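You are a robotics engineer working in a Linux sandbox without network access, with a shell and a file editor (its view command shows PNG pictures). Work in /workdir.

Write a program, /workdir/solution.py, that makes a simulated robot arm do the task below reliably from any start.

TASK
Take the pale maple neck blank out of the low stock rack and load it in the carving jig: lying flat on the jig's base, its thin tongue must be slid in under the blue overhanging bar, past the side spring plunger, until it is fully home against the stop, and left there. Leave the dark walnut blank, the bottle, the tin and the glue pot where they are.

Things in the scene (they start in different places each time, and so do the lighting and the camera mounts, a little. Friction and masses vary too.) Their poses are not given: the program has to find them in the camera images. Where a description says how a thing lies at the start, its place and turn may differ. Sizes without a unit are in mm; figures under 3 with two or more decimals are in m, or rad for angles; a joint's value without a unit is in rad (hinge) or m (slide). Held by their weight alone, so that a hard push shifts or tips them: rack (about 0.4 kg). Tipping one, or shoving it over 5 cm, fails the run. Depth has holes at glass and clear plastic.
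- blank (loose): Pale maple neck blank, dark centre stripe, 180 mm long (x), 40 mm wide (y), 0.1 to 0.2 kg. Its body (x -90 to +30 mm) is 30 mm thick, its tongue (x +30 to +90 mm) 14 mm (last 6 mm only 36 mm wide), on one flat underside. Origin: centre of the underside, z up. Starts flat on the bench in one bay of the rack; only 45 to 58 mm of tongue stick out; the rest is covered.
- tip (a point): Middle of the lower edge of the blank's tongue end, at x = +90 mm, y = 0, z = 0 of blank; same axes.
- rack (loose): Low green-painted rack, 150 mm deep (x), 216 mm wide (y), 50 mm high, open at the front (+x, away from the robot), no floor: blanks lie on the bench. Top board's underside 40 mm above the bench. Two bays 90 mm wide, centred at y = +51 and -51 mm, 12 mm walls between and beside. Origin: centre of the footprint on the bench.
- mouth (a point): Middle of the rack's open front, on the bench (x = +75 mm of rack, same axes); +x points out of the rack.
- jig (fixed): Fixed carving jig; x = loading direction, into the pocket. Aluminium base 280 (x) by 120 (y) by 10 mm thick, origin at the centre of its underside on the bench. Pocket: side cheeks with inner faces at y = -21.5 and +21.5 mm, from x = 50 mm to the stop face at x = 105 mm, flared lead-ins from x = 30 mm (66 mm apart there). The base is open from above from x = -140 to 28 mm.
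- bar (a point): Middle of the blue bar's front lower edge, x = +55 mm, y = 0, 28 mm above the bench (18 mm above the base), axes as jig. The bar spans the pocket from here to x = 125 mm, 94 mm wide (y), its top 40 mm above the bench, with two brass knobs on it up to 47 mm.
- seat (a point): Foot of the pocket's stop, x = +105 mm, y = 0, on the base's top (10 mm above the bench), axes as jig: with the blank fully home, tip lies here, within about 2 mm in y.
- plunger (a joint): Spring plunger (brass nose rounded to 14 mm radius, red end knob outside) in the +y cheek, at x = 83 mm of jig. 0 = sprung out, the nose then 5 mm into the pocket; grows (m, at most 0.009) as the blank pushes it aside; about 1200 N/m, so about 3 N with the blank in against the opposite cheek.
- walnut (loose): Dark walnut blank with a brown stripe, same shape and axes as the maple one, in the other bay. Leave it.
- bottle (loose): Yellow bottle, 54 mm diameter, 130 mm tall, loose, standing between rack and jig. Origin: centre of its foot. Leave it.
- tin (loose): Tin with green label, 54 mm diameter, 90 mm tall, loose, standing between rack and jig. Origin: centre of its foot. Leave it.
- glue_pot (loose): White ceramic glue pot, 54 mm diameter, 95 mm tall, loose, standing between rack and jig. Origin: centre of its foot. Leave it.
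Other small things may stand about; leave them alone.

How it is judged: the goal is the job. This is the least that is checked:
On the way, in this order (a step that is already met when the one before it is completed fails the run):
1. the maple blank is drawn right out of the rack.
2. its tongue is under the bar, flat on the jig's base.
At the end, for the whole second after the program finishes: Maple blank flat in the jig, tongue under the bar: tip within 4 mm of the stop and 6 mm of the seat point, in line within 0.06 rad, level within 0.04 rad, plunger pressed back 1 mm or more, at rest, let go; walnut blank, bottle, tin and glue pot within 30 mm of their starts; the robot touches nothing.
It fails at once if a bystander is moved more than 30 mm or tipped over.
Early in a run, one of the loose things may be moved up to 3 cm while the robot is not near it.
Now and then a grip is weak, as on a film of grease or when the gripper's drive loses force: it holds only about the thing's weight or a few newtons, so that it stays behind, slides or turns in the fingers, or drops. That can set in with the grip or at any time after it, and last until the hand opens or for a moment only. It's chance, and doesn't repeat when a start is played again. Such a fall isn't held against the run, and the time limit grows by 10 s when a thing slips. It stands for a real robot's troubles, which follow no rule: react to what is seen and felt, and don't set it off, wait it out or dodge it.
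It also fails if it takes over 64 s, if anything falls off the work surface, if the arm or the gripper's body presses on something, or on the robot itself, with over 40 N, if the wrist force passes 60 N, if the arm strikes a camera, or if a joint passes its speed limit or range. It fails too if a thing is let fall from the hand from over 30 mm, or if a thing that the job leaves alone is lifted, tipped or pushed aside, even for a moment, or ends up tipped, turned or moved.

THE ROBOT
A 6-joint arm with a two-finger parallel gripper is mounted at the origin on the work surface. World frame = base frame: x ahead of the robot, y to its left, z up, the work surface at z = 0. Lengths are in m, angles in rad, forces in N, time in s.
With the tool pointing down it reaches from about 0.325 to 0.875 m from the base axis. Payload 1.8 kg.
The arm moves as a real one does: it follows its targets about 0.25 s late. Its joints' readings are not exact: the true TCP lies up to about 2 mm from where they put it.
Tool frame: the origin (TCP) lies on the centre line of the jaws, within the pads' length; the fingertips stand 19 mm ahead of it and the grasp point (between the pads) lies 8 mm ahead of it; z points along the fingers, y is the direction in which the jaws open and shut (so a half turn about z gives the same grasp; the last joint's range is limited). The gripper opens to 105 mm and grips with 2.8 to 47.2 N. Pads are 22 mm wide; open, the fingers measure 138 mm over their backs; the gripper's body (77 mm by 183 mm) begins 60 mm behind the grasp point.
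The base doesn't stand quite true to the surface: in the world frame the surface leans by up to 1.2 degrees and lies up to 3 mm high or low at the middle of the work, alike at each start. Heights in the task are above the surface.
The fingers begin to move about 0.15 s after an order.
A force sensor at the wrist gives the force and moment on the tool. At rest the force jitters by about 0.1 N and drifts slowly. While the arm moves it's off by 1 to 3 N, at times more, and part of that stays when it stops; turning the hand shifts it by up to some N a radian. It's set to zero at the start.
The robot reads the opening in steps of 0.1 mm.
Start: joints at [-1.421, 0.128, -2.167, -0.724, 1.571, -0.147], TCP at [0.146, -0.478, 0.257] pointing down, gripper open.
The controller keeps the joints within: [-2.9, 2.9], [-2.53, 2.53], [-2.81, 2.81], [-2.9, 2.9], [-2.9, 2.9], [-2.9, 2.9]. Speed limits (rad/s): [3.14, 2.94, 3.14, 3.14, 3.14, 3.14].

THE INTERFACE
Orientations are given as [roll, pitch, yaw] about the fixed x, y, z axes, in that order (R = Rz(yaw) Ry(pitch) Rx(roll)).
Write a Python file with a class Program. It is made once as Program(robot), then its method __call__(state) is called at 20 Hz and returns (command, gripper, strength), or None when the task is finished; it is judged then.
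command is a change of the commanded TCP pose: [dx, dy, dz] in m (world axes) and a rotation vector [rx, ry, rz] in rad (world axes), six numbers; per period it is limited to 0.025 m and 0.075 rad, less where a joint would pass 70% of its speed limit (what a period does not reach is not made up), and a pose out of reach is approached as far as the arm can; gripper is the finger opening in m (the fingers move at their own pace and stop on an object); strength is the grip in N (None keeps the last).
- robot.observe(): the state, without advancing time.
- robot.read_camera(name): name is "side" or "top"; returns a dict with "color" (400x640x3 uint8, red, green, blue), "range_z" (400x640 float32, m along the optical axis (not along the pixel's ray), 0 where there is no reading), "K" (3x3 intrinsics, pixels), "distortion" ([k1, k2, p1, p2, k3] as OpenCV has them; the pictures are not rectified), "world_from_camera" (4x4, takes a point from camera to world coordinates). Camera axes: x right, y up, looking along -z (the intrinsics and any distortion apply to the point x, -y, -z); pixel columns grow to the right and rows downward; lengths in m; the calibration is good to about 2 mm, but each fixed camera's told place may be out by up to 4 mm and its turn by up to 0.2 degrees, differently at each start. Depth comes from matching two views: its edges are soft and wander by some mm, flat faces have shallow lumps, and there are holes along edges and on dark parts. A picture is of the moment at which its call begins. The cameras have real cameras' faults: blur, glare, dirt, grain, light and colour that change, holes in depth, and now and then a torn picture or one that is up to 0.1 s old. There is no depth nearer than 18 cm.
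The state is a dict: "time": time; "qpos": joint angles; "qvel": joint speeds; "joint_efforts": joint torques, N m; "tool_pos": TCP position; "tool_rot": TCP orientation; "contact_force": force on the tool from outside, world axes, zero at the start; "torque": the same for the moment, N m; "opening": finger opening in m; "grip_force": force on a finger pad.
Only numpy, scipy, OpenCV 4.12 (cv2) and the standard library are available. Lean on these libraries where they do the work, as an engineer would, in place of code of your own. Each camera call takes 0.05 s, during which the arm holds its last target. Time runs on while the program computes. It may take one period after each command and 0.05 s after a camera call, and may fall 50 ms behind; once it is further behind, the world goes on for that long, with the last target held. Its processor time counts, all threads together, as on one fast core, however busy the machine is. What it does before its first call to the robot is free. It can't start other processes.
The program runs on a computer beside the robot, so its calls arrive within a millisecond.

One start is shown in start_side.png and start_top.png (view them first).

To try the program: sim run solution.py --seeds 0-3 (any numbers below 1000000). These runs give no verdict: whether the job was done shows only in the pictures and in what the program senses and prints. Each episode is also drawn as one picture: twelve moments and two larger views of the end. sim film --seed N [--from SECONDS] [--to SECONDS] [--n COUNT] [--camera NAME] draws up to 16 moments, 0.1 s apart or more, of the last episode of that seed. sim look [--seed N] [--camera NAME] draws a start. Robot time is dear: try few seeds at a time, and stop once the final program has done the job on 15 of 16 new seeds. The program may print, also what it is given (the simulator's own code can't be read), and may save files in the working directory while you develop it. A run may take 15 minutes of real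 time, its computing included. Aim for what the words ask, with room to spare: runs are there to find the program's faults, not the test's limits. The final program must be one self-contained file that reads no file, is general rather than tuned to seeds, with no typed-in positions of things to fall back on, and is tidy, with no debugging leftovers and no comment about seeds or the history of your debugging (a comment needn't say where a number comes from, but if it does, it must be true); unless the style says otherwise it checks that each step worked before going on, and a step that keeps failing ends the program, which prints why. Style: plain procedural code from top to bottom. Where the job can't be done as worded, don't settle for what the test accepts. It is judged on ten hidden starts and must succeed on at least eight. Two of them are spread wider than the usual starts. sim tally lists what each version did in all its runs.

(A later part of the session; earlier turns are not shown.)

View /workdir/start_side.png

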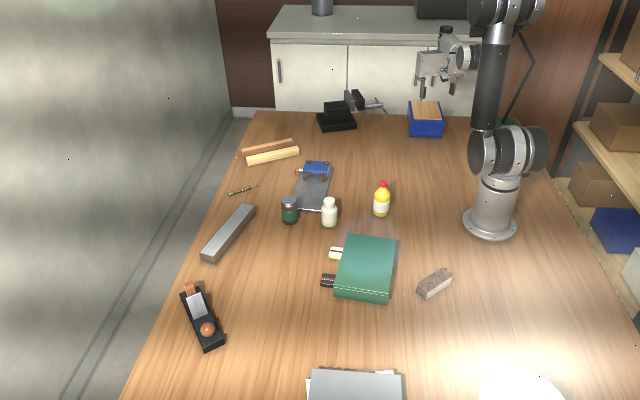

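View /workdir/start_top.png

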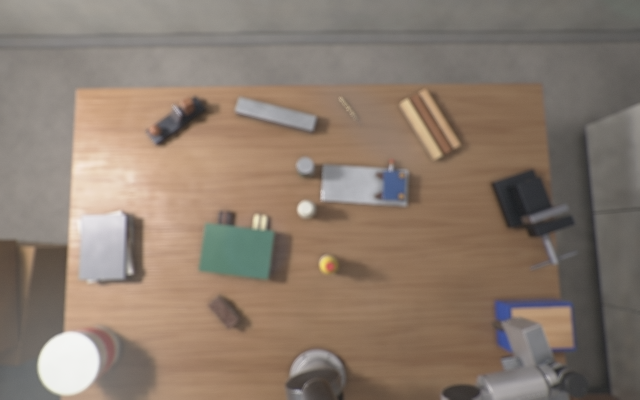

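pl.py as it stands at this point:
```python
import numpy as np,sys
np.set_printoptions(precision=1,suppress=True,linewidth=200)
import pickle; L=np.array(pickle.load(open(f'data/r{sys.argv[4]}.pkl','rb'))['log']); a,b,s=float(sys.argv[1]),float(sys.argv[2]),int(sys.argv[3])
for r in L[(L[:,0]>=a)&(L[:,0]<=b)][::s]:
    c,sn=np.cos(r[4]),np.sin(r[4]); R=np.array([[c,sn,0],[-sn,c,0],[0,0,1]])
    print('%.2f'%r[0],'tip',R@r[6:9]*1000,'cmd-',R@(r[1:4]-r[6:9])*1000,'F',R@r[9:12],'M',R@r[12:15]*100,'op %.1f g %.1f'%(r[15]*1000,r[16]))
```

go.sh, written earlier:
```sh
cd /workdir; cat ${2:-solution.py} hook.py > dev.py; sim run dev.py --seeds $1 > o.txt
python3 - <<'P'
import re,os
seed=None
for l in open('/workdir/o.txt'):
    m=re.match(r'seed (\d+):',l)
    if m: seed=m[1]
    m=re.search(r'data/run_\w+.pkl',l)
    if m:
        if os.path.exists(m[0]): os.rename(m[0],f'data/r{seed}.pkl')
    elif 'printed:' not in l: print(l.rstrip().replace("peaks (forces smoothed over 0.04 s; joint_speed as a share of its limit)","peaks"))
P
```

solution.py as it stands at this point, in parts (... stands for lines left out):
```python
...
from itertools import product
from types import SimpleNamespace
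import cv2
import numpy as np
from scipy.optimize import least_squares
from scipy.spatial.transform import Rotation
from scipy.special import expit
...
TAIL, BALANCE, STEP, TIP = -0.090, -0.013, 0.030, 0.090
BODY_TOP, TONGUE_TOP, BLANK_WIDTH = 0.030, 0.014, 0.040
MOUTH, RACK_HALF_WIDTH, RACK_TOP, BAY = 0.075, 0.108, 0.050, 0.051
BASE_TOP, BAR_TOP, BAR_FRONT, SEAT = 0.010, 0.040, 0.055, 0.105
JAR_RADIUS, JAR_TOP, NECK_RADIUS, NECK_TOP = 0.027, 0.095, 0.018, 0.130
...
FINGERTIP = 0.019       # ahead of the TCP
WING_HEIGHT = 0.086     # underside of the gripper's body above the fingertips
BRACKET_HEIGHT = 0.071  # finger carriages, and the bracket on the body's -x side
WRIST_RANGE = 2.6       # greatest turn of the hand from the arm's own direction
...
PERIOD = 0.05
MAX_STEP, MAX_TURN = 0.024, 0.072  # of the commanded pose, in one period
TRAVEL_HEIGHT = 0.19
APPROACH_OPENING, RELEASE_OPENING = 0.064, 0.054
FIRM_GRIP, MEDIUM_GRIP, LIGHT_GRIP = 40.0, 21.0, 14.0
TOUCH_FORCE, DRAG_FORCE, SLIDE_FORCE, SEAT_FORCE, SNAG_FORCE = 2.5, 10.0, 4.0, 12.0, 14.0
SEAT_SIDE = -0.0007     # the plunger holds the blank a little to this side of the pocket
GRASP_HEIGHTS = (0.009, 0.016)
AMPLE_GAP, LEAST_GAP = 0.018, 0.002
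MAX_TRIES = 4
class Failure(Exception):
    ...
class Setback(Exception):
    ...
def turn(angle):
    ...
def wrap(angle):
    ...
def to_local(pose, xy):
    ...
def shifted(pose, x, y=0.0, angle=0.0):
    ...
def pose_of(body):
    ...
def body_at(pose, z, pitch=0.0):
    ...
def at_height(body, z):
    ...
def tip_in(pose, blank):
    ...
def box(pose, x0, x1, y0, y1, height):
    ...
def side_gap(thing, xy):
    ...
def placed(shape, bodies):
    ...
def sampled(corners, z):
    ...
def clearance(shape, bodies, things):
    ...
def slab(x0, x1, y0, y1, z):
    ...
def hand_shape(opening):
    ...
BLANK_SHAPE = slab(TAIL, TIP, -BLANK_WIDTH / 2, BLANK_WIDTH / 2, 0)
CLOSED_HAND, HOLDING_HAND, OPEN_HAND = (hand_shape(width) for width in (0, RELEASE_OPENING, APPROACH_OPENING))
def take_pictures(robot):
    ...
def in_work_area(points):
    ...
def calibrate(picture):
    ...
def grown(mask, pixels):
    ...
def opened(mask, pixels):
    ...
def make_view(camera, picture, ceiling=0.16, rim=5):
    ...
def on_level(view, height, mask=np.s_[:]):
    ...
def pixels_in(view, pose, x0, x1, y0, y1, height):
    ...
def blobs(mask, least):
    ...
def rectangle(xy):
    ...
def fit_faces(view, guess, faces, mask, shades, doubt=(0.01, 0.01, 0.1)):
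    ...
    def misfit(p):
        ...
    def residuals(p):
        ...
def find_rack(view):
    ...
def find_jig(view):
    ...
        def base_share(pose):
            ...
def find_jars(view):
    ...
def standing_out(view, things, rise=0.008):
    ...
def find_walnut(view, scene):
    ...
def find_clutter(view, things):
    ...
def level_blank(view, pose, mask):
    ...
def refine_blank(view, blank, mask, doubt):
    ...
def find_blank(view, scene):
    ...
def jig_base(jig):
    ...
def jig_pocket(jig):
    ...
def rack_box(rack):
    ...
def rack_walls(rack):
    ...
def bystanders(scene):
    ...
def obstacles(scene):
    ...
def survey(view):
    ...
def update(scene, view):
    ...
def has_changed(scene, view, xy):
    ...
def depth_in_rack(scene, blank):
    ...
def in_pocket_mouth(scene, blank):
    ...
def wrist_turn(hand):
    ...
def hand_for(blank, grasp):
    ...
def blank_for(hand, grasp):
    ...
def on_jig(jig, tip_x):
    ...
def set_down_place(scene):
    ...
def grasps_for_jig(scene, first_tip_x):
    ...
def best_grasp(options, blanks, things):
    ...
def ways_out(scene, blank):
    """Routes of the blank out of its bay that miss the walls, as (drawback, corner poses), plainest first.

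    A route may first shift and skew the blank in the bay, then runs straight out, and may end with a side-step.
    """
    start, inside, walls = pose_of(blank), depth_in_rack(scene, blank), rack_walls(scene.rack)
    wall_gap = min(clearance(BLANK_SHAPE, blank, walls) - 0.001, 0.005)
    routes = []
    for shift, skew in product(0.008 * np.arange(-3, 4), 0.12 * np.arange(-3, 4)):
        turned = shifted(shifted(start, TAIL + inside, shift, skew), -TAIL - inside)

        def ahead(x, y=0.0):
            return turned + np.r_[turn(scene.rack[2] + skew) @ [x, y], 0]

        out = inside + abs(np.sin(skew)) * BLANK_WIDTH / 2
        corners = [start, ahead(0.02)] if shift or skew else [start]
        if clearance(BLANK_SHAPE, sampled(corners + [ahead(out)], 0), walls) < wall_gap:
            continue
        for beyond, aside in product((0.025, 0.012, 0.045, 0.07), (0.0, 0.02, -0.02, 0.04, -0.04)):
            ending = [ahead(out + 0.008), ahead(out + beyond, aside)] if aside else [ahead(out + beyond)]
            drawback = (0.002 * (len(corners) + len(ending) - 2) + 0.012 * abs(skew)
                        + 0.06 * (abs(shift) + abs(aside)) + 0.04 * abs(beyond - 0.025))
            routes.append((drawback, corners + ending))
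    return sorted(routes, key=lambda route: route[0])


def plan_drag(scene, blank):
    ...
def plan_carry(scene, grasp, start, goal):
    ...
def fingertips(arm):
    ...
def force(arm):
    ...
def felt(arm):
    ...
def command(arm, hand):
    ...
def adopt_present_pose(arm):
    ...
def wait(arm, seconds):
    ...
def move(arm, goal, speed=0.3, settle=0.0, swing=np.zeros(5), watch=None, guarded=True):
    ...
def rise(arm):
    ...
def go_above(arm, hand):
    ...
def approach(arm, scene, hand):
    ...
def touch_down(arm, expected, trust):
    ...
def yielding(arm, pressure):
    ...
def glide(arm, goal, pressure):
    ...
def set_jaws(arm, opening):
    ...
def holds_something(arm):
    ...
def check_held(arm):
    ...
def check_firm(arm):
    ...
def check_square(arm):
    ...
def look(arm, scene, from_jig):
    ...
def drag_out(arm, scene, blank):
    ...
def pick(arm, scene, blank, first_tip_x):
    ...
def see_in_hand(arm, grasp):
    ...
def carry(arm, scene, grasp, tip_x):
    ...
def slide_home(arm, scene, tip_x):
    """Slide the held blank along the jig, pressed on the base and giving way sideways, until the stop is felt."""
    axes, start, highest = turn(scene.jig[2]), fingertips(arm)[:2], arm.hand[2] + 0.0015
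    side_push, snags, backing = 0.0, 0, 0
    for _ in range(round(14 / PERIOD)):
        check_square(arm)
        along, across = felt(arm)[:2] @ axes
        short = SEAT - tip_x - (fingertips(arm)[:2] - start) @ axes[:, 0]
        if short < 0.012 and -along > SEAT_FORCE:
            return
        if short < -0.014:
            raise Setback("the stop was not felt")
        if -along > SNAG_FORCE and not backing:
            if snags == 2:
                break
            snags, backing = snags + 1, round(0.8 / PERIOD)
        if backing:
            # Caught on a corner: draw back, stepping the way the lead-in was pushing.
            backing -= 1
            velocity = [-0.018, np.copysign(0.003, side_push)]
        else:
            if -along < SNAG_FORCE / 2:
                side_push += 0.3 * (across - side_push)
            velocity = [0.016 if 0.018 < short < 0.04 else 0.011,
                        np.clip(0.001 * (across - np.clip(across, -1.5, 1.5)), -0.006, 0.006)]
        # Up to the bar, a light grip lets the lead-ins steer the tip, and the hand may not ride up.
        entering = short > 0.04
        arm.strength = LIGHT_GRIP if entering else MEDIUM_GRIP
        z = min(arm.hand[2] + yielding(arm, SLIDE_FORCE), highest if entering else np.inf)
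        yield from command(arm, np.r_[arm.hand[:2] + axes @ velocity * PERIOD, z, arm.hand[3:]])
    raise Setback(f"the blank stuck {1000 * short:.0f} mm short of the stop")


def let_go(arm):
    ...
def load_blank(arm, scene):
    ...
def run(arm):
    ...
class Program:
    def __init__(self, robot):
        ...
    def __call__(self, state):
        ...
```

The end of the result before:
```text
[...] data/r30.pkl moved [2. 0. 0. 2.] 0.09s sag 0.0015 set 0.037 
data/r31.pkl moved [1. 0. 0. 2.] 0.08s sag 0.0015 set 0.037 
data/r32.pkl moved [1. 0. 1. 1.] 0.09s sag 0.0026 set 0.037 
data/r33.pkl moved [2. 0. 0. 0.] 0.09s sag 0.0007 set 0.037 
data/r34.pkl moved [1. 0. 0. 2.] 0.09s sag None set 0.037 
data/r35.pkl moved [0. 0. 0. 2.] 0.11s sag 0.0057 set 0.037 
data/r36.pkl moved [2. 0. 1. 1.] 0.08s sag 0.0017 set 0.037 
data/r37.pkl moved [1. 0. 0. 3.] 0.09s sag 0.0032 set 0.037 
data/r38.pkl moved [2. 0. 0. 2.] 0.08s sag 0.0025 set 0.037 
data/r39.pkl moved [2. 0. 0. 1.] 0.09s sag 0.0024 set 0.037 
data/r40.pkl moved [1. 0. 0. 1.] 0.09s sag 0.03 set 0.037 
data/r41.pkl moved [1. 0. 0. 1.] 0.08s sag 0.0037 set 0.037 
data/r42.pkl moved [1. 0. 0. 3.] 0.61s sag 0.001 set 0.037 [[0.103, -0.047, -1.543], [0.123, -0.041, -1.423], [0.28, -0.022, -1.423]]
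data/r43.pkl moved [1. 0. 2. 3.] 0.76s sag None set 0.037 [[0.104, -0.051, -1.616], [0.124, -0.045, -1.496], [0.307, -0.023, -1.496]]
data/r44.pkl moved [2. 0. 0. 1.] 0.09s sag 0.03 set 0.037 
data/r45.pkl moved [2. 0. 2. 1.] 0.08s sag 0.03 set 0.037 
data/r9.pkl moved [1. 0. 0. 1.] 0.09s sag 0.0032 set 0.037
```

```bash
cd /workdir; cat > t11.py <<'E'
import pickle,time
from solution import *
D=pickle.load(open('data/r43.pkl','rb')); sc=D['scene']; b=find_blank(sc.view,sc)
lane=shifted(sc.rack,MOUTH,tip_in(sc.rack,b)[1]); tm=0
for y in (-.09,-.07,-.05,-.03,-.01,.01,.03):
    row=[]
    for x in (.06,.09,.12,.15,.18,.21,.24):
        if np.hypot(x-.049,y)<.07: row.append('   .     '); continue
        c=shifted(lane,x,y)[:2]; c2=shifted(lane,x+.06,y-.075)[:2]
        sc.jars=[np.r_[c,0,0,0,.027,.095],np.r_[c,0,0,0,.018,.13],np.r_[c2,0,0,0,.027,.095]]
        t=time.process_time()
        try:
            w=plan_drag(sc,b); P=[pose_of(k) for k in w]; a=w[0][3]-b[3]; press=np.linalg.norm(w[0][:2]-b[:2])
            C=[shifted(shifted(p,0,0,-a),-press) for p in P]
            g=min(clearance(BLANK_SHAPE,sampled(C,0),bystanders(sc)),clearance(CLOSED_HAND,sampled(P,TONGUE_TOP),bystanders(sc)),best_grasp(grasps_for_jig(sc,.037),[body_at(C[-1],0)],obstacles(sc))[1])
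            row.append('%3.0f/%+.2f'%(g*1000,w[-1][3]-w[0][3]))
        except Failure: row.append('   X     ')
        tm=max(tm,time.process_time()-t)
    print(y,*row,sep='\t')
print(tm)
E
OMP_NUM_THREADS=1 python3 t11.py;  bash go.sh 43,42,34 | grep -v -e touch, -e drag_out -e 'carry from'; sim film --seed 43 --from 7.5 --to 20 --n 8 --camera top
```

```text
-0.09	 18/+0.00	 18/+0.00	 18/+0.00	 18/+0.00	 18/+0.00	 18/+0.00	 18/+0.00
-0.07	 18/+0.00	 18/+0.00	 18/+0.00	 18/+0.00	 18/+0.00	 18/+0.00	 18/+0.00
-0.05	   .     	   .     	  7/+0.00	 13/+0.12	 18/+0.12	 18/+0.12	 18/+0.00
-0.03	   .     	   .     	   X     	 10/+0.24	 15/+0.24	 18/+0.24	 18/+0.00
-0.01	   .     	   .     	   X     	   X     	 10/+0.24	 15/+0.24	 18/+0.00
0.01	   .     	   .     	   X     	   X     	  4/-0.24	 17/-0.24	 18/+0.00
0.03	   .     	   .     	   X     	   X     	  9/-0.24	 18/-0.12	 18/+0.00
0.920319879
seed 43: ran (40.43 s, 0.68 s of it while the program computed)
  peaks: {'wrist_N': 23.17, 'joint_speed': 0.52}
    3.42 look: rack-tip [ 0.1236 -0.052  -0.0449] jig-tip [-0.3361  0.0016  1.7486] z,pitch [0. 0.] in rack 0.1321
    3.42 drag plan [[0.104, -0.051, 0.0], [0.124, -0.045, 0.12], [0.307, -0.023, 0.12]]
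    17.49 look: rack-tip [ 0.3275 -0.0207  0.0903] jig-tip [-0.4106  0.1937  1.881 ] z,pitch [0. 0.] in rack -0.0715
    22.23 pick from 17.5 (-0.013, 0.009, 0.2, 0.0)
    25.83 in hand: seen-expected [-0.0019 -0.0052] 0.000 z 0.118 sag 0.0013
    36.33 slide None from 28.3 end x 0.1038 dy -0.0023 Fx mid -14.6 Fy -4.8..6.3 Fz -0.5..19.8
    38.88 look: rack-tip [ 0.0254 -0.4816 -1.7935] jig-tip [ 0.1059 -0.0019 -0.0049] z,pitch [0.01 0.  ] in rack -inf
    The blank is home in the jig.
seed 42: ran (39.83 s, 0.57 s of it while the program computed)
  peaks: {'wrist_N': 20.78, 'joint_speed': 0.57}
    3.48 look: rack-tip [ 0.125  -0.0462  0.0243] jig-tip [-0.2834 -0.0435  1.5741] z,pitch [0. 0.] in rack 0.1304
    3.48 drag plan [[0.103, -0.047, 0.0], [0.123, -0.041, 0.12], [0.26, -0.024, 0.12]]
    15.99 look: rack-tip [ 0.2792 -0.0229  0.1479] jig-tip [-0.3042  0.1116  1.7007] z,pitch [0. 0.] in rack -0.0233
    20.68 pick from 16.0 (-0.013, 0.009, 0.4, 0.0)
    25.07 in hand: seen-expected [-0.0037  0.0008] 0.000 z 0.118 sag 0.0029
    35.73 slide None from 27.8 end x 0.1039 dy -0.0003 Fx mid -18.6 Fy -4.8..6.1 Fz -0.3..18.5
    38.27 look: rack-tip [ 0.177  -0.4311 -1.5486] jig-tip [ 0.1034  0.0001 -0.0006] z,pitch [0.01 0.  ] in rack -inf
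    The blank is home in the jig.
seed 34: ran (35.08 s, 0.12 s of it while the program computed)
  peaks: {'wrist_N': 24.95, 'joint_speed': 0.58}
    3.47 look: rack-tip [0.1255 0.0637 0.0675] jig-tip [-0.7025  0.1596  1.3492] z,pitch [0. 0.] in rack 0.1304
    13.82 look: rack-tip [0.2747 0.0701 0.0503] jig-tip [-0.6661  0.3045  1.3327] z,pitch [0. 0.] in rack -0.0189
    18.38 pick from 13.8 (-0.013, 0.009, 0.0, 0.0)
    22.57 in hand: seen-expected [ 0.0015 -0.0039] 0.000 z 0.118 sag 0.0016
    31.07 slide None from 25.2 end x 0.1055 dy -0.0030 Fx mid -4.9 Fy -4.6..0.6 Fz -0.3..14.8
    33.58 look: rack-tip [ 0.2013 -0.7585 -1.2813] jig-tip [ 0.1067 -0.0014  0.0009] z,pitch [0.01 0.  ] in rack -inf
    The blank is home in the jig.
seed 34 drawn, picture: /workdir/pics/film_64_34.png
seed 42 drawn, picture: /workdir/pics/film_64_42.png
seed 43 drawn, picture: /workdir/pics/film_64_43.png
3 run
picture: /workdir/pics/part_1_43.png
```

View /workdir/pics/part_1_43.png

```bash
cd /workdir; python3 pl.py 28.2 31.6 3 43; echo; python3 pl.py 27.7 31.2 3 42; python3 pl.py 9 14 5 43
```

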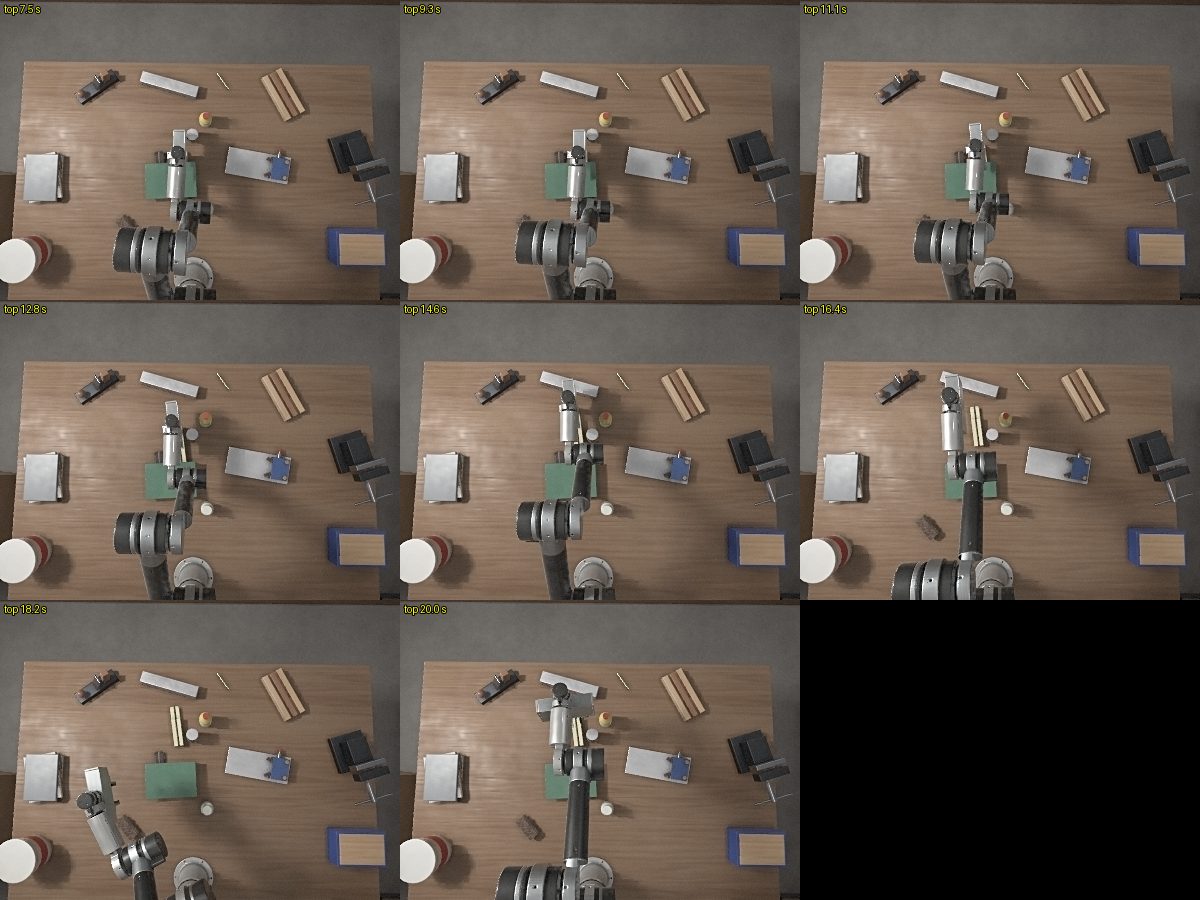

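```text
28.23 tip [127.7 525.9  21.4] cmd- [-0.2  0.2 -3. ] F [ 0.2  0.3 -1.1] M [ -1.3 -17.7   0.2] op 40.0 g 14.0
28.38 tip [127.9 526.4  19. ] cmd- [ 0.1 -0.3 -1. ] F [-0.7 -1.6  9.5] M [-60.8  55.9   6. ] op 40.0 g 14.0
28.53 tip [128.  526.8  18.9] cmd- [ 1.6 -0.7 -0.5] F [-1.1 -1.7 12.6] M [-65.4  69.    8.1] op 40.0 g 14.0
28.68 tip [128.  526.8  18.9] cmd- [ 3.3 -0.8 -0.1] F [-1.  -1.7 12.4] M [-64.9  68.8   8.3] op 40.0 g 14.0
28.83 tip [128.  526.8  18.9] cmd- [ 4.9 -0.8  0.3] F [-0.8 -0.9 12. ] M [-54.2  63.6  -3.7] op 40.0 g 14.0
28.98 tip [128.1 526.8  18.9] cmd- [ 6.5 -0.8  0.6] F [-0.1 -0.1 11.1] M [-30.6  48.6  -9.8] op 40.0 g 14.0
29.13 tip [128.  526.8  18.9] cmd- [ 8.2 -0.8  0.6] F [ 0.9  1.4 14.3] M [ -5.3  41.8 -17. ] op 40.0 g 14.0
29.28 tip [128.5 526.9  18.9] cmd- [ 9.4 -0.9  0.6] F [-3.2  0.  16.6] M [-31.6 114.6  -1.7] op 40.0 g 14.0
29.43 tip [130.  526.9  18.9] cmd- [ 9.5 -1.   0.6] F [-2.8  0.3 15.3] M [-24.6 103.   -1.6] op 40.0 g 14.0
29.58 tip [131.6 526.9  18.9] cmd- [ 9.6 -0.9  0.6] F [-2.8  0.5 14.4] M [-22.9  93.9  -1.7] op 40.0 g 14.0
29.73 tip [133.2 526.8  18.9] cmd- [ 9.7 -0.9  0.6] F [-2.6  0.  13.4] M [-19.5  86.8  -1.3] op 40.0 g 14.0
29.88 tip [134.7 526.8  18.9] cmd- [ 9.7 -0.8  0.6] F [-2.6  0.3 12.3] M [-17.3  77.7  -0.9] op 40.0 g 14.0
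30.03 tip [136.3 526.7  18.9] cmd- [ 9.8 -0.8  0.6] F [-2.1  0.2 11.6] M [-14.1  68.5  -1.6] op 40.0 g 14.0
30.18 tip [137.9 526.7  18.9] cmd- [ 9.9 -0.7  0.6] F [-2.2  0.1 10.3] M [-11.3  59.   -1.4] op 40.0 g 14.0
30.33 tip [139.5 526.6  18.9] cmd- [ 9.9 -0.6  0.6] F [-1.9  0.4  8.8] M [-7.1 49.1 -1.1] op 40.0 g 14.0
30.48 tip [141.1 526.6  18.9] cmd- [10.  -0.6  0.6] F [-1.6  0.3  8.2] M [-2.9 39.9 -0.9] op 40.0 g 14.0
30.63 tip [142.7 526.5  18.9] cmd- [10.  -0.5  0.6] F [-1.5  0.5  6.6] M [ 1.7 29.7 -0.8] op 40.0 g 14.0
30.78 tip [144.3 526.4  18.9] cmd- [10.1 -0.4  0.6] F [-1.3  0.1  5.2] M [ 5.7 17.1 -0.7] op 40.0 g 14.0
30.93 tip [145.9 526.3  18.9] cmd- [10.1 -0.3  0.6] F [-5.8 -1.   7.7] M [ -6.9 105.4   1.1] op 40.0 g 14.0
31.08 tip [146.3 526.3  18.9] cmd- [11.4 -0.5  0.6] F [-12.8  -3.3  15. ] M [-50.5 260.3  -1.3] op 40.0 g 14.0
31.23 tip [148.1 526.1  18.8] cmd- [ 8.3 -0.7  0.7] F [-3.  -3.8  8.9] M [-64.7  77.7 -22. ] op 40.0 g 14.0
31.38 tip [149.9 525.8  18.9] cmd- [ 3.8 -0.8  0.6] F [-1.1  1.   3.7] M [11.1 20.5 -1.1] op 40.0 g 14.0
31.53 tip [150.5 525.7  18.8] cmd- [ 0.6 -1.1  0.7] F [-0.7  0.5  5.2] M [14.9 29.5 -0. ] op 40.0 g 14.0

27.73 tip [128.1 562.7  20.5] cmd- [-0.5  0.3 -3.1] F [-0.8  0.1 -0.7] M [ -5.1 -29.1   0.1] op 40.0 g 14.0
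27.88 tip [128.4 563.6  18.9] cmd- [ 0.3 -0.6 -0.7] F [-2.4 -2.4 12.6] M [-77.6  97.   18.5] op 40.0 g 14.0
28.02 tip [128.5 563.6  18.9] cmd- [ 1.9 -0.8 -0.2] F [-2.6 -2.6 13. ] M [-76.  100.8  15.4] op 40.0 g 14.0
28.18 tip [129.3 563.5  18.9] cmd- [ 2.7 -0.7  0.2] F [-3.6  0.5 10.9] M [-14.7 104.6  -7.3] op 40.0 g 14.0
28.32 tip [130.7 563.1  18.9] cmd- [ 3.  -0.4  0.5] F [-4.   0.7 10.4] M [-14.7 105.1  -8.1] op 40.0 g 14.0
28.48 tip [131.8 562.8  18.9] cmd- [3.5 0.  0.6] F [-4.7  1.8 15.7] M [ -3.4 154.4 -14.7] op 40.0 g 14.0
28.62 tip [133.1 562.5  18.8] cmd- [3.9 0.3 0.7] F [-5.2  0.  16. ] M [-29.  158.2  -6.6] op 40.0 g 14.0
28.77 tip [134.6 562.4  18.8] cmd- [4.  0.4 0.7] F [-4.5  0.5 14.4] M [-23.8 134.8  -7.1] op 40.0 g 14.0
28.93 tip [136.2 562.2  18.8] cmd- [4.1 0.6 0.7] F [-4.4  0.2 12.8] M [-20.9 111.9  -6.8] op 40.0 g 14.0
29.07 tip [137.8 562.1  18.8] cmd- [4.2 0.7 0.7] F [-3.7  0.3 10.6] M [-17.8  90.7  -6.6] op 40.0 g 14.0
29.23 tip [139.5 561.9  18.8] cmd- [4.1 0.9 0.7] F [-4.   0.3  9.7] M [-16.   81.8  -6.6] op 40.0 g 14.0
29.38 tip [141.2 561.7  18.8] cmd- [4.  1.1 0.7] F [-3.5  0.4  8.2] M [-14.   66.3  -6.1] op 40.0 g 14.0
29.52 tip [142.9 561.5  18.8] cmd- [4.  1.3 0.7] F [-2.9  0.2  6.6] M [-11.   51.2  -5.6] op 40.0 g 14.0
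29.68 tip [144.2 561.4  18.8] cmd- [4.3 1.4 0.7] F [-5.3  2.6  4.1] M [35.2 60.2 -4.1] op 40.0 g 14.0
29.82 tip [145.8 561.9  19. ] cmd- [4.4 1.2 0.4] F [-6.5  5.3 -1. ] M [93.8 53.6 -3.8] op 40.0 g 14.0
29.98 tip [146.3 562.1  19.1] cmd- [5.5 1.7 0.2] F [-13.    5.3   0.3] M [ 94.6 168.7 -16.9] op 40.0 g 14.0
30.12 tip [146.6 562.2  19.1] cmd- [5.4 2.1 0.2] F [-18.    3.4   1.8] M [ 65.1 262.  -29.1] op 40.0 g 14.0
30.27 tip [149.9 562.8  19.6] cmd- [-0.6  1.9 -0.4] F [-0.4  2.1 -2.1] M [ 31.4 -36.4  -1.6] op 40.0 g 14.0
30.43 tip [151.3 563.3  20.1] cmd- [-4.7  1.9 -1.1] F [-1.2  0.2 -1.8] M [ -0.5 -38.   -3.1] op 40.0 g 14.0
30.57 tip [151.3 563.4  19.6] cmd- [-7.4  2.2 -0.8] F [-1.3  2.3 -1. ] M [ 36.7 -41.2   0.8] op 40.0 g 14.0
30.73 tip [150.6 563.5  19.3] cmd- [-9.4  2.6 -0.6] F [ 0.2  4.2 -1.5] M [ 73.4 -60.4   5.9] op 40.0 g 14.0
30.88 tip [146.2 564.9  19.3] cmd- [-7.7  1.6 -0.7] F [-1.1  0.3 -1.6] M [ -1.2 -37.5  -2.4] op 40.0 g 14.0
31.02 tip [142.8 567.5  20.3] cmd- [-2.6 -1.  -1.9] F [-1.   0.2 -1.1] M [ -0.4 -37.2  -3. ] op 40.0 g 14.0
31.18 tip [141.7 568.2  20.4] cmd- [ 0.1 -1.6 -2.1] F [-1.1 -0.1 -1.4] M [ -1.8 -38.3  -2.5] op 40.0 g 14.0
9.04 tip [-45.1 522.4  14. ] cmd- [-0.9 -0.1 -2.1] F [ 0.6 -2.6  9.9] M [-60.8  -2.    0. ] op 0.5 g 4.9
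9.29 tip [-32.3 525.4  14.3] cmd- [-1.7  2.1 -2.9] F [0.4 0.2 0.5] M [-0.   1.  -0.4] op 0.5 g 0.0
9.54 tip [-15.6 530.5  14. ] cmd- [-2.1  3.4 -3. ] F [ 0.6 -2.   7.7] M [-48.7   1.7  -1.2] op 0.5 g 3.7
9.79 tip [ -0.  536.6  14. ] cmd- [-2.   3.  -3.1] F [ 0.1 -2.8  9.5] M [-59.5   2.4  -2.7] op 0.5 g 4.7
10.04 tip [  9.3 541.7  14. ] cmd- [-1.5  1.1 -3.2] F [ 0.3 -2.4 10. ] M [-60.6   3.5  -3.4] op 0.5 g 5.0
10.29 tip [  9.7 544.7  14. ] cmd- [-0.9 -1.6 -3.2] F [ 0.2 -2.6 10.1] M [-61.8   2.1  -2.9] op 0.5 g 5.1
10.54 tip [  9.6 545.3  14. ] cmd- [-0.8 -1.6 -3.2] F [ 0.1 -2.6 10.2] M [-62.6   1.7  -2.7] op 0.5 g 5.1
10.79 tip [  9.5 546.5  14. ] cmd- [-0.9  1.1 -3.2] F [ 0.3 -2.7 10.5] M [-67.7   1.9  -2. ] op 0.5 g 5.3
11.04 tip [  9.4 550.4  14. ] cmd- [-1.1  4.  -3.2] F [-0.1 -2.9 10.7] M [-70.4  -1.8   1.1] op 0.5 g 5.3
11.29 tip [  9.1 557.3  14. ] cmd- [-1.2  6.6 -3.2] F [ 0.7 -3.3 10.5] M [-68.8  -1.2   0.5] op 0.5 g 5.2
11.54 tip [  8.7 566.8  14. ] cmd- [-1.3  8.8 -3.2] F [ 0.5 -3.  10.4] M [-67.2  -2.7   1.7] op 0.5 g 5.1
11.79 tip [  8.1 578.4  14. ] cmd- [-1.4 10.6 -3.2] F [ 0.4 -3.7 10. ] M [-66.1  -1.3   1.7] op 0.5 g 5.0
12.04 tip [  7.5 591.8  14. ] cmd- [-1.4 11.9 -3.3] F [ 0.1 -3.2  9.7] M [-65.4  -3.1   0.7] op 0.5 g 4.9
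12.29 tip [  6.9 606.5  14. ] cmd- [-1.5 12.7 -3.4] F [ 0.5 -2.5  9.7] M [-65.6  -2.4   0.8] op 0.5 g 4.9
12.54 tip [  6.2 622.   14. ] cmd- [-1.5 13.2 -3.3] F [ 0.4 -2.6  9.8] M [-65.3  -2.5   0.8] op 0.5 g 4.9
12.79 tip [  5.4 638.   14. ] cmd- [-1.5 13.2 -3.4] F [ 0.1 -3.   9.5] M [-63.3  -1.4   1.7] op 0.5 g 4.8
13.04 tip [  4.7 654.   14. ] cmd- [-1.5 12.8 -3.5] F [-0.  -2.7  9.7] M [-62.7  -2.    1.1] op 0.5 g 4.8
13.29 tip [  4.  669.5  14. ] cmd- [-1.4 12.1 -3.6] F [-0.1 -3.4  9.9] M [-62.6  -2.3   1.3] op 0.5 g 4.8
13.54 tip [  3.3 684.1  14. ] cmd- [-1.3 10.8 -3.6] F [ 0.8 -3.   9.3] M [-63.1  -1.9   1.6] op 0.5 g 4.8
13.79 tip [  2.7 697.4  14. ] cmd- [-1.2  9.1 -3.7] F [ 0.1 -2.4  9.7] M [-62.8  -1.9   1.3] op 0.5 g 4.8
```

```bash
cd /workdir; python3 - <<'E'
s=open('solution.py').read()
def rep(a,b):
    global s
    assert s.count(a)==1,(s.count(a),a)
    s=s.replace(a,b)
rep("""    for shift, skew in product(0.008 * np.arange(-3, 4), 0.12 * np.arange(-3, 4)):
""","""    for shift, skew in product(0.008 * np.arange(-3, 4), 0.12 * np.arange(-4, 5)):
""")
rep("[start, ahead(0.02)] if shift","[start, ahead(max(0.02, min(0.12 * abs(skew), inside)))] if shift")
rep("if snags == 2:","if snags == 3:")
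open('solution.py','w').write(s)
E
OMP_NUM_THREADS=1 python3 t11.py; sed -n '/--- moving/,$p' solution.py; awk 'length>120' solution.py
```

```text
# ---------------------------------------------------------------- moving

def fingertips(arm):
    rotation = Rotation.from_euler("xyz", arm.state["tool_rot"])
    point = arm.state["tool_pos"] + rotation.apply([0, 0, FINGERTIP])
    return arm.camera.lean.inv().apply(point - arm.camera.origin) - [0, 0, arm.height_error]


def force(arm):
    return arm.state["contact_force"]


def felt(arm):
    """The force since the hand last came to rest in the free."""
    return force(arm) - arm.free_force


def command(arm, hand):
    """Spend one period with the hand sent to a pose."""
    rotation = arm.camera.lean * Rotation.from_euler("xyz", [np.pi, hand[4], hand[3]])
    position = (arm.camera.origin + arm.camera.lean.apply(hand[:3] + [0, 0, arm.height_error])
                - rotation.apply([0, 0, FINGERTIP]))
    step, spin = position - arm.position, (rotation * arm.rotation.inv()).as_rotvec()
    share = 1 / max(1, np.linalg.norm(step) / MAX_STEP, np.linalg.norm(spin) / MAX_TURN)
    arm.hand, arm.position = hand, arm.position + share * step
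    arm.rotation = Rotation.from_rotvec(share * spin) * arm.rotation
    yield share * np.r_[step, spin], arm.opening, arm.strength


def adopt_present_pose(arm):
    """Take the pose at which the arm rests for the commanded one."""
    arm.position, arm.rotation = arm.state["tool_pos"], Rotation.from_euler("xyz", arm.state["tool_rot"])


def wait(arm, seconds):
    for _ in range(round(seconds / PERIOD)):
        yield from command(arm, arm.hand)


def move(arm, goal, speed=0.3, settle=0.0, swing=np.zeros(5), watch=None, guarded=True):
    """Move smoothly to a pose, on a line or bowed by swing. Backs off if the hand meets something."""
    start, rest = arm.hand, force(arm)
    span = abs(goal - start) + abs(swing)
    length = np.linalg.norm(span[:3])
    seconds = max(length / speed, span[3:].max() / 0.85, 1.9 * np.sqrt(length))
    sent = [start] * 10
    for t in np.linspace(0, 1, int(seconds / PERIOD) + 2)[1:].tolist() + [1.0] * round(settle / PERIOD):
        t = t * t * (3 - 2 * t)
        sent.append(start + t * (goal - start) + 2 * t * (1 - t) * swing)
        yield from command(arm, sent[-1])
        if guarded and np.linalg.norm(force(arm) - rest) > 12:
            for hand in sent[:-11:-2]:
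                yield from command(arm, hand)
            raise Setback("the hand met something on its way")
        if watch:
            watch(arm)


def rise(arm):
    yield from move(arm, at_height(arm.hand, max(TRAVEL_HEIGHT, arm.hand[2])), settle=0.1, guarded=False)


def go_above(arm, hand):
    """Travel, higher than everything on the bench, to the point above a pose."""
    yield from move(arm, at_height(hand, TRAVEL_HEIGHT))
    for _ in range(2):
        for _ in range(round(1.2 / PERIOD)):
            if np.linalg.norm(fingertips(arm) - arm.hand[:3]) < 0.006:
                return
            yield from command(arm, arm.hand)
        adopt_present_pose(arm)
    raise Failure("the arm does not reach where it is sent")


def approach(arm, scene, hand):
    """Come straight down to a pose, once the camera shows that nothing around it has moved."""
    yield from go_above(arm, hand)
    if has_changed(scene, make_view(arm.camera, take_pictures(arm.robot)), hand[:2]):
        raise Setback("something has moved")
    yield from move(arm, hand, speed=0.16, settle=0.45)
    arm.free_force = force(arm)


def touch_down(arm, expected, trust):
    """Lower the hand until it meets a surface, and correct the bench's height by it, by trust at most."""
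    while felt(arm)[2] < TOUCH_FORCE:
        if arm.hand[2] < expected - 0.016:
            raise Setback("nothing was felt under the hand")
        yield from command(arm, arm.hand - [0, 0, 0.01 * PERIOD, 0, 0])
    arm.height_error += np.clip(fingertips(arm)[2] - expected, -trust, trust)
    arm.hand = at_height(arm.hand, fingertips(arm)[2] - 0.001)


def yielding(arm, pressure):
    """The change of height, for one period, that keeps the hand pressing down with a given force."""
    return np.clip(1.5e-5 * (felt(arm)[2] - pressure), -0.0002, 0.0005)


def glide(arm, goal, pressure):
    """Move along the bench to a pose, pressing down with a given force."""
    start = arm.hand
    steps = int((1.0 + np.linalg.norm(goal[:2] - start[:2]) / 0.055) / PERIOD)
    for t in np.r_[np.linspace(0, 1, steps), np.ones(4)]:
        z = arm.hand[2] + yielding(arm, pressure)
        yield from command(arm, at_height(start + t * t * (3 - 2 * t) * (goal - start), z))
        if z < goal[2] - 0.009:
            raise Setback("the hand lost its footing on the blank")
        if np.linalg.norm(felt(arm)[:2]) > 15:
            raise Setback("the blank caught on its way out")


def set_jaws(arm, opening):
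    """Work the jaws and wait until they stand still."""
    arm.opening = opening
    yield from wait(arm, 0.3)
    for _ in range(30):
        before = arm.state["opening"]
        yield from wait(arm, 0.1)
        if abs(arm.state["opening"] - before) < 0.0003:
            return


def holds_something(arm):
    return arm.state["opening"] > 0.01


def check_held(arm):
    if not holds_something(arm):
        raise Setback("the blank slipped out of the jaws")


def check_firm(arm):
    check_held(arm)
    if arm.state["grip_force"] < FIRM_GRIP / 3:
        raise Setback("the grip went weak")


def check_square(arm):
    if abs(arm.state["opening"] - BLANK_WIDTH) > 0.005:
        raise Setback("the blank is not square in the jaws")


# ---------------------------------------------------------------- the steps

def look(arm, scene, from_jig):
    """Stand aside, beyond the jig or beside the rack, and find the loose things."""
    if from_jig:
        spot = shifted(scene.jig, 0.19)[:2]
        spot *= min(1, 0.74 / np.linalg.norm(spot))
    else:
        spot = turn(min(np.arctan2(scene.rack[1], scene.rack[0]) + 0.45, 0.85)) @ [0.47, 0]
    outward = np.arctan2(spot[1], spot[0])
    yaw = np.clip(arm.hand[3], outward - WRIST_RANGE, outward + WRIST_RANGE)
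    yield from rise(arm)
    yield from move(arm, np.r_[spot, TRAVEL_HEIGHT + 0.01, yaw, 0], settle=0.25)
    view = make_view(arm.camera, take_pictures(arm.robot))
    update(scene, view)
    return find_blank(view, scene)


def drag_out(arm, scene, blank):
    """Press the closed fingertips on the tongue and draw the blank out along the bench.

    Unlike a pinch, this lets the wide gripper body turn away from whatever stands beside the rack.
    """
    waypoints = plan_drag(scene, blank)
    arm.opening = 0.0
    yield from approach(arm, scene, at_height(waypoints[0], TONGUE_TOP + 0.012))
    yield from touch_down(arm, TONGUE_TOP, trust=0.015)
    arm.hand = at_height(arm.hand, TONGUE_TOP - 0.002)
    for waypoint in waypoints[1:]:
        yield from glide(arm, waypoint, DRAG_FORCE)


def pick(arm, scene, blank, first_tip_x):
    """Grip the blank's body, draw its tail clear of the rack if need be, and return the grasp."""
    pull = max(depth_in_rack(scene, blank) + 0.007, 0.0)
    clear = blank + np.r_[turn(scene.rack[2]) @ [pull, 0], 0, 0, 0]
    _, gap, grasp = best_grasp(grasps_for_jig(scene, first_tip_x), [blank, clear], obstacles(scene))
    if gap < LEAST_GAP:
        raise Failure("there is no room to grip the blank")
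    arm.opening, arm.strength = APPROACH_OPENING, FIRM_GRIP
    yield from approach(arm, scene, hand_for(blank, grasp))
    yield from set_jaws(arm, 0.0)
    check_square(arm)
    if pull:
        yield from glide(arm, hand_for(clear, grasp), SLIDE_FORCE)
    return grasp


def see_in_hand(arm, grasp):
    """Where the camera shows the held blank to be, and how far it hangs lower than it was gripped."""
    expected = blank_for(np.r_[fingertips(arm), arm.hand[3:]], grasp)
    view = make_view(arm.camera, take_pictures(arm.robot), ceiling=expected[2] + BODY_TOP + 0.025, rim=2)
    seen = refine_blank(view, expected, view.valid, (0.006, 0.006, 0))
    sag = 0.0
    for x0, x1, top in ((TAIL + 0.010, TAIL + 0.04, BODY_TOP), (TIP - 0.04, TIP - 0.014, TONGUE_TOP)):
        end = pixels_in(view, pose_of(seen), x0, x1, -0.008, 0.008, expected[2] + top)
        if end.sum() > 12:
            sag = max(sag, expected[2] + top - np.median(view.height[end]))
    return seen, min(sag, 0.03)


def carry(arm, scene, grasp, tip_x):
    """Carry the blank to the jig and put it down on the base, its tip between the lead-ins."""
    target = on_jig(scene.jig, tip_x)
    goal = hand_for(target, grasp)
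    height, swing = plan_carry(scene, grasp, arm.hand, goal)
    arm.aloft_from = arm.hand
    yield from move(arm, at_height(arm.hand, height), settle=0.2, watch=check_firm, guarded=False)
    yield from move(arm, at_height(goal, height), speed=0.25, settle=0.5, swing=swing, watch=check_held)
    seen, sag = see_in_hand(arm, grasp)
    goal[:2] = fingertips(arm)[:2] + target[:2] - seen[:2]
    arm.free_force, arm.strength = force(arm), MEDIUM_GRIP
    yield from move(arm, at_height(goal, goal[2] + 0.008 + sag), speed=0.12, settle=0.4, watch=check_held)
    arm.strength = LIGHT_GRIP
    yield from touch_down(arm, goal[2], trust=0.004)
    arm.aloft_from = None


def slide_home(arm, scene, tip_x):
    """Slide the held blank along the jig, pressed on the base and giving way sideways, until the stop is felt."""
    axes, start, highest = turn(scene.jig[2]), fingertips(arm)[:2], arm.hand[2] + 0.0015
    side_push, snags, backing = 0.0, 0, 0
    for _ in range(round(14 / PERIOD)):
        check_square(arm)
        along, across = felt(arm)[:2] @ axes
        short = SEAT - tip_x - (fingertips(arm)[:2] - start) @ axes[:, 0]
        if short < 0.012 and -along > SEAT_FORCE:
            return
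        if short < -0.014:
            raise Setback("the stop was not felt")
        if -along > SNAG_FORCE and not backing:
            if snags == 3:
                break
            snags, backing = snags + 1, round(0.8 / PERIOD)
        if backing:
            # Caught on a corner: draw back, stepping the way the lead-in was pushing.
            backing -= 1
            velocity = [-0.018, np.copysign(0.003, side_push)]
        else:
            if -along < SNAG_FORCE / 2:
                side_push += 0.3 * (across - side_push)
            velocity = [0.016 if 0.018 < short < 0.04 else 0.011,
                        np.clip(0.001 * (across - np.clip(across, -1.5, 1.5)), -0.006, 0.006)]
        # Up to the bar, a light grip lets the lead-ins steer the tip, and the hand may not ride up.
        entering = short > 0.04
        arm.strength = LIGHT_GRIP if entering else MEDIUM_GRIP
        z = min(arm.hand[2] + yielding(arm, SLIDE_FORCE), highest if entering else np.inf)
        yield from command(arm, np.r_[arm.hand[:2] + axes @ velocity * PERIOD, z, arm.hand[3:]])
    raise Setback(f"the blank stuck {1000 * short:.0f} mm short of the stop")


def let_go(arm):
    """Take the strain off and open the jaws. A blank still held aloft is first put back where it was picked."""
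    if holds_something(arm) and arm.aloft_from is not None:
        if np.linalg.norm(arm.hand[:2] - arm.aloft_from[:2]) > 0.003:
            yield from rise(arm)
            yield from go_above(arm, arm.aloft_from)
        arm.strength = LIGHT_GRIP
        yield from move(arm, arm.aloft_from + [0, 0, 0.006, 0, 0], speed=0.12, settle=0.4, guarded=False)
    elif holds_something(arm):
        yield from command(arm, np.r_[fingertips(arm), arm.hand[3:]])
    arm.aloft_from = None
    if holds_something(arm):
        yield from set_jaws(arm, max(RELEASE_OPENING, arm.state["opening"] + 0.008))


def load_blank(arm, scene):
    """Look and act until the blank is seen to be home."""
    tries = dict(look=0, drag=0, carry=0, slide=0)
    step, trouble, stops_felt = None, "the blank does not get where it should", 0
    while True:
        # Look from the nearer side, or from the other one if the blank was not made out from there.
        nearer_jig = np.linalg.norm(arm.hand[:2] - scene.jig[:2]) < np.linalg.norm(arm.hand[:2] - scene.rack[:2])
        from_jig = step is not None and nearer_jig != (step == "look")
        step = "look"
        try:
            blank = yield from look(arm, scene, from_jig)
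            x, y, yaw = tip_in(scene.jig, blank)
            if in_pocket_mouth(scene, blank):
                # A stop felt twice running outweighs a small disagreement of the camera.
                if stops_felt and SEAT - x < (0.003 if stops_felt == 1 else 0.006) and abs(y) < 0.005 and abs(yaw) < 0.05:
                    return
                step = "slide"
            else:
                step = "drag" if depth_in_rack(scene, blank) > 0.02 else "carry"
            if tries[step] == MAX_TRIES:
                raise Failure(f"step '{step}' keeps failing: {trouble}")
            tries[step] += 1
            earlier_stops, stops_felt = stops_felt, 0
            if step == "drag":
                yield from drag_out(arm, scene, blank)
                continue
            tip_x = x if step == "slide" else set_down_place(scene)
            grasp = yield from pick(arm, scene, blank, tip_x)
            if step == "carry":
                yield from carry(arm, scene, grasp, tip_x)
            yield from slide_home(arm, scene, tip_x)
            stops_felt = earlier_stops + 1
            yield from let_go(arm)
        except Setback as setback:
            trouble = str(setback)
            print(f"{arm.state['time']:.1f} s, step '{step}': {trouble}")
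            if step == "look":
                tries[step] += 1
                if tries[step] == MAX_TRIES:
                    raise Failure(trouble)
            elif step != "drag":
                yield from let_go(arm)


def run(arm):
    try:
        picture = take_pictures(arm.robot)
        arm.camera = calibrate(picture)
        adopt_present_pose(arm)
        arm.hand = np.r_[fingertips(arm), arm.state["tool_rot"][2], 0]
        scene = survey(make_view(arm.camera, picture))
        yield from load_blank(arm, scene)
        print("The blank is home in the jig.")
    except Failure as failure:
        print(f"Stopped: {failure}.")


class Program:
    def __init__(self, robot):
        self.arm = SimpleNamespace(robot=robot, state=None, opening=0.0, strength=FIRM_GRIP,
                                   height_error=0.0, free_force=np.zeros(3), aloft_from=None)
        self.steps = run(self.arm)

    def __call__(self, state):
        self.arm.state = state
        return next(self.steps, None)
        hands = [[shifted(corner, press, 0, angle) for corner in corners] for angle in np.pi / 4 * np.r_[-2, 2, -1, 1, 0]]
                if stops_felt and SEAT - x < (0.003 if stops_felt == 1 else 0.006) and abs(y) < 0.005 and abs(yaw) < 0.05:
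/workdir/solution.py:74: RuntimeWarning: invalid value encountered in add
  return np.r_[pose[:2] + turn(pose[2]) @ [x, y], pose[2] + angle]
Traceback (most recent call last):
  File "/workdir/t11.py", line 13, in <module>
    w=plan_drag(sc,b); P=[pose_of(k) for k in w]; a=w[0][3]-b[3]; press=np.linalg.norm(w[0][:2]-b[:2])
  File "/workdir/solution.py", line 558, in plan_drag
    for drawback, corners in ways_out(scene, blank):
                             ~~~~~~~~^^^^^^^^^^^^^^
  File "/workdir/solution.py", line 543, in ways_out
    if clearance(BLANK_SHAPE, sampled(corners + [ahead(out)], 0), walls) < wall_gap:
                              ~~~~~~~^^^^^^^^^^^^^^^^^^^^^^^^^^^
  File "/workdir/solution.py", line 114, in sampled
    legs = [np.linspace(a, b, int(np.linalg.norm(b[:2] - a[:2]) / 0.02) + 2) for a, b in zip(corners, corners[1:])]
                              ~~~^^^^^^^^^^^^^^^^^^^^^^^^^^^^^^^^^^^^^^
ValueError: cannot convert float NaN to integer
```

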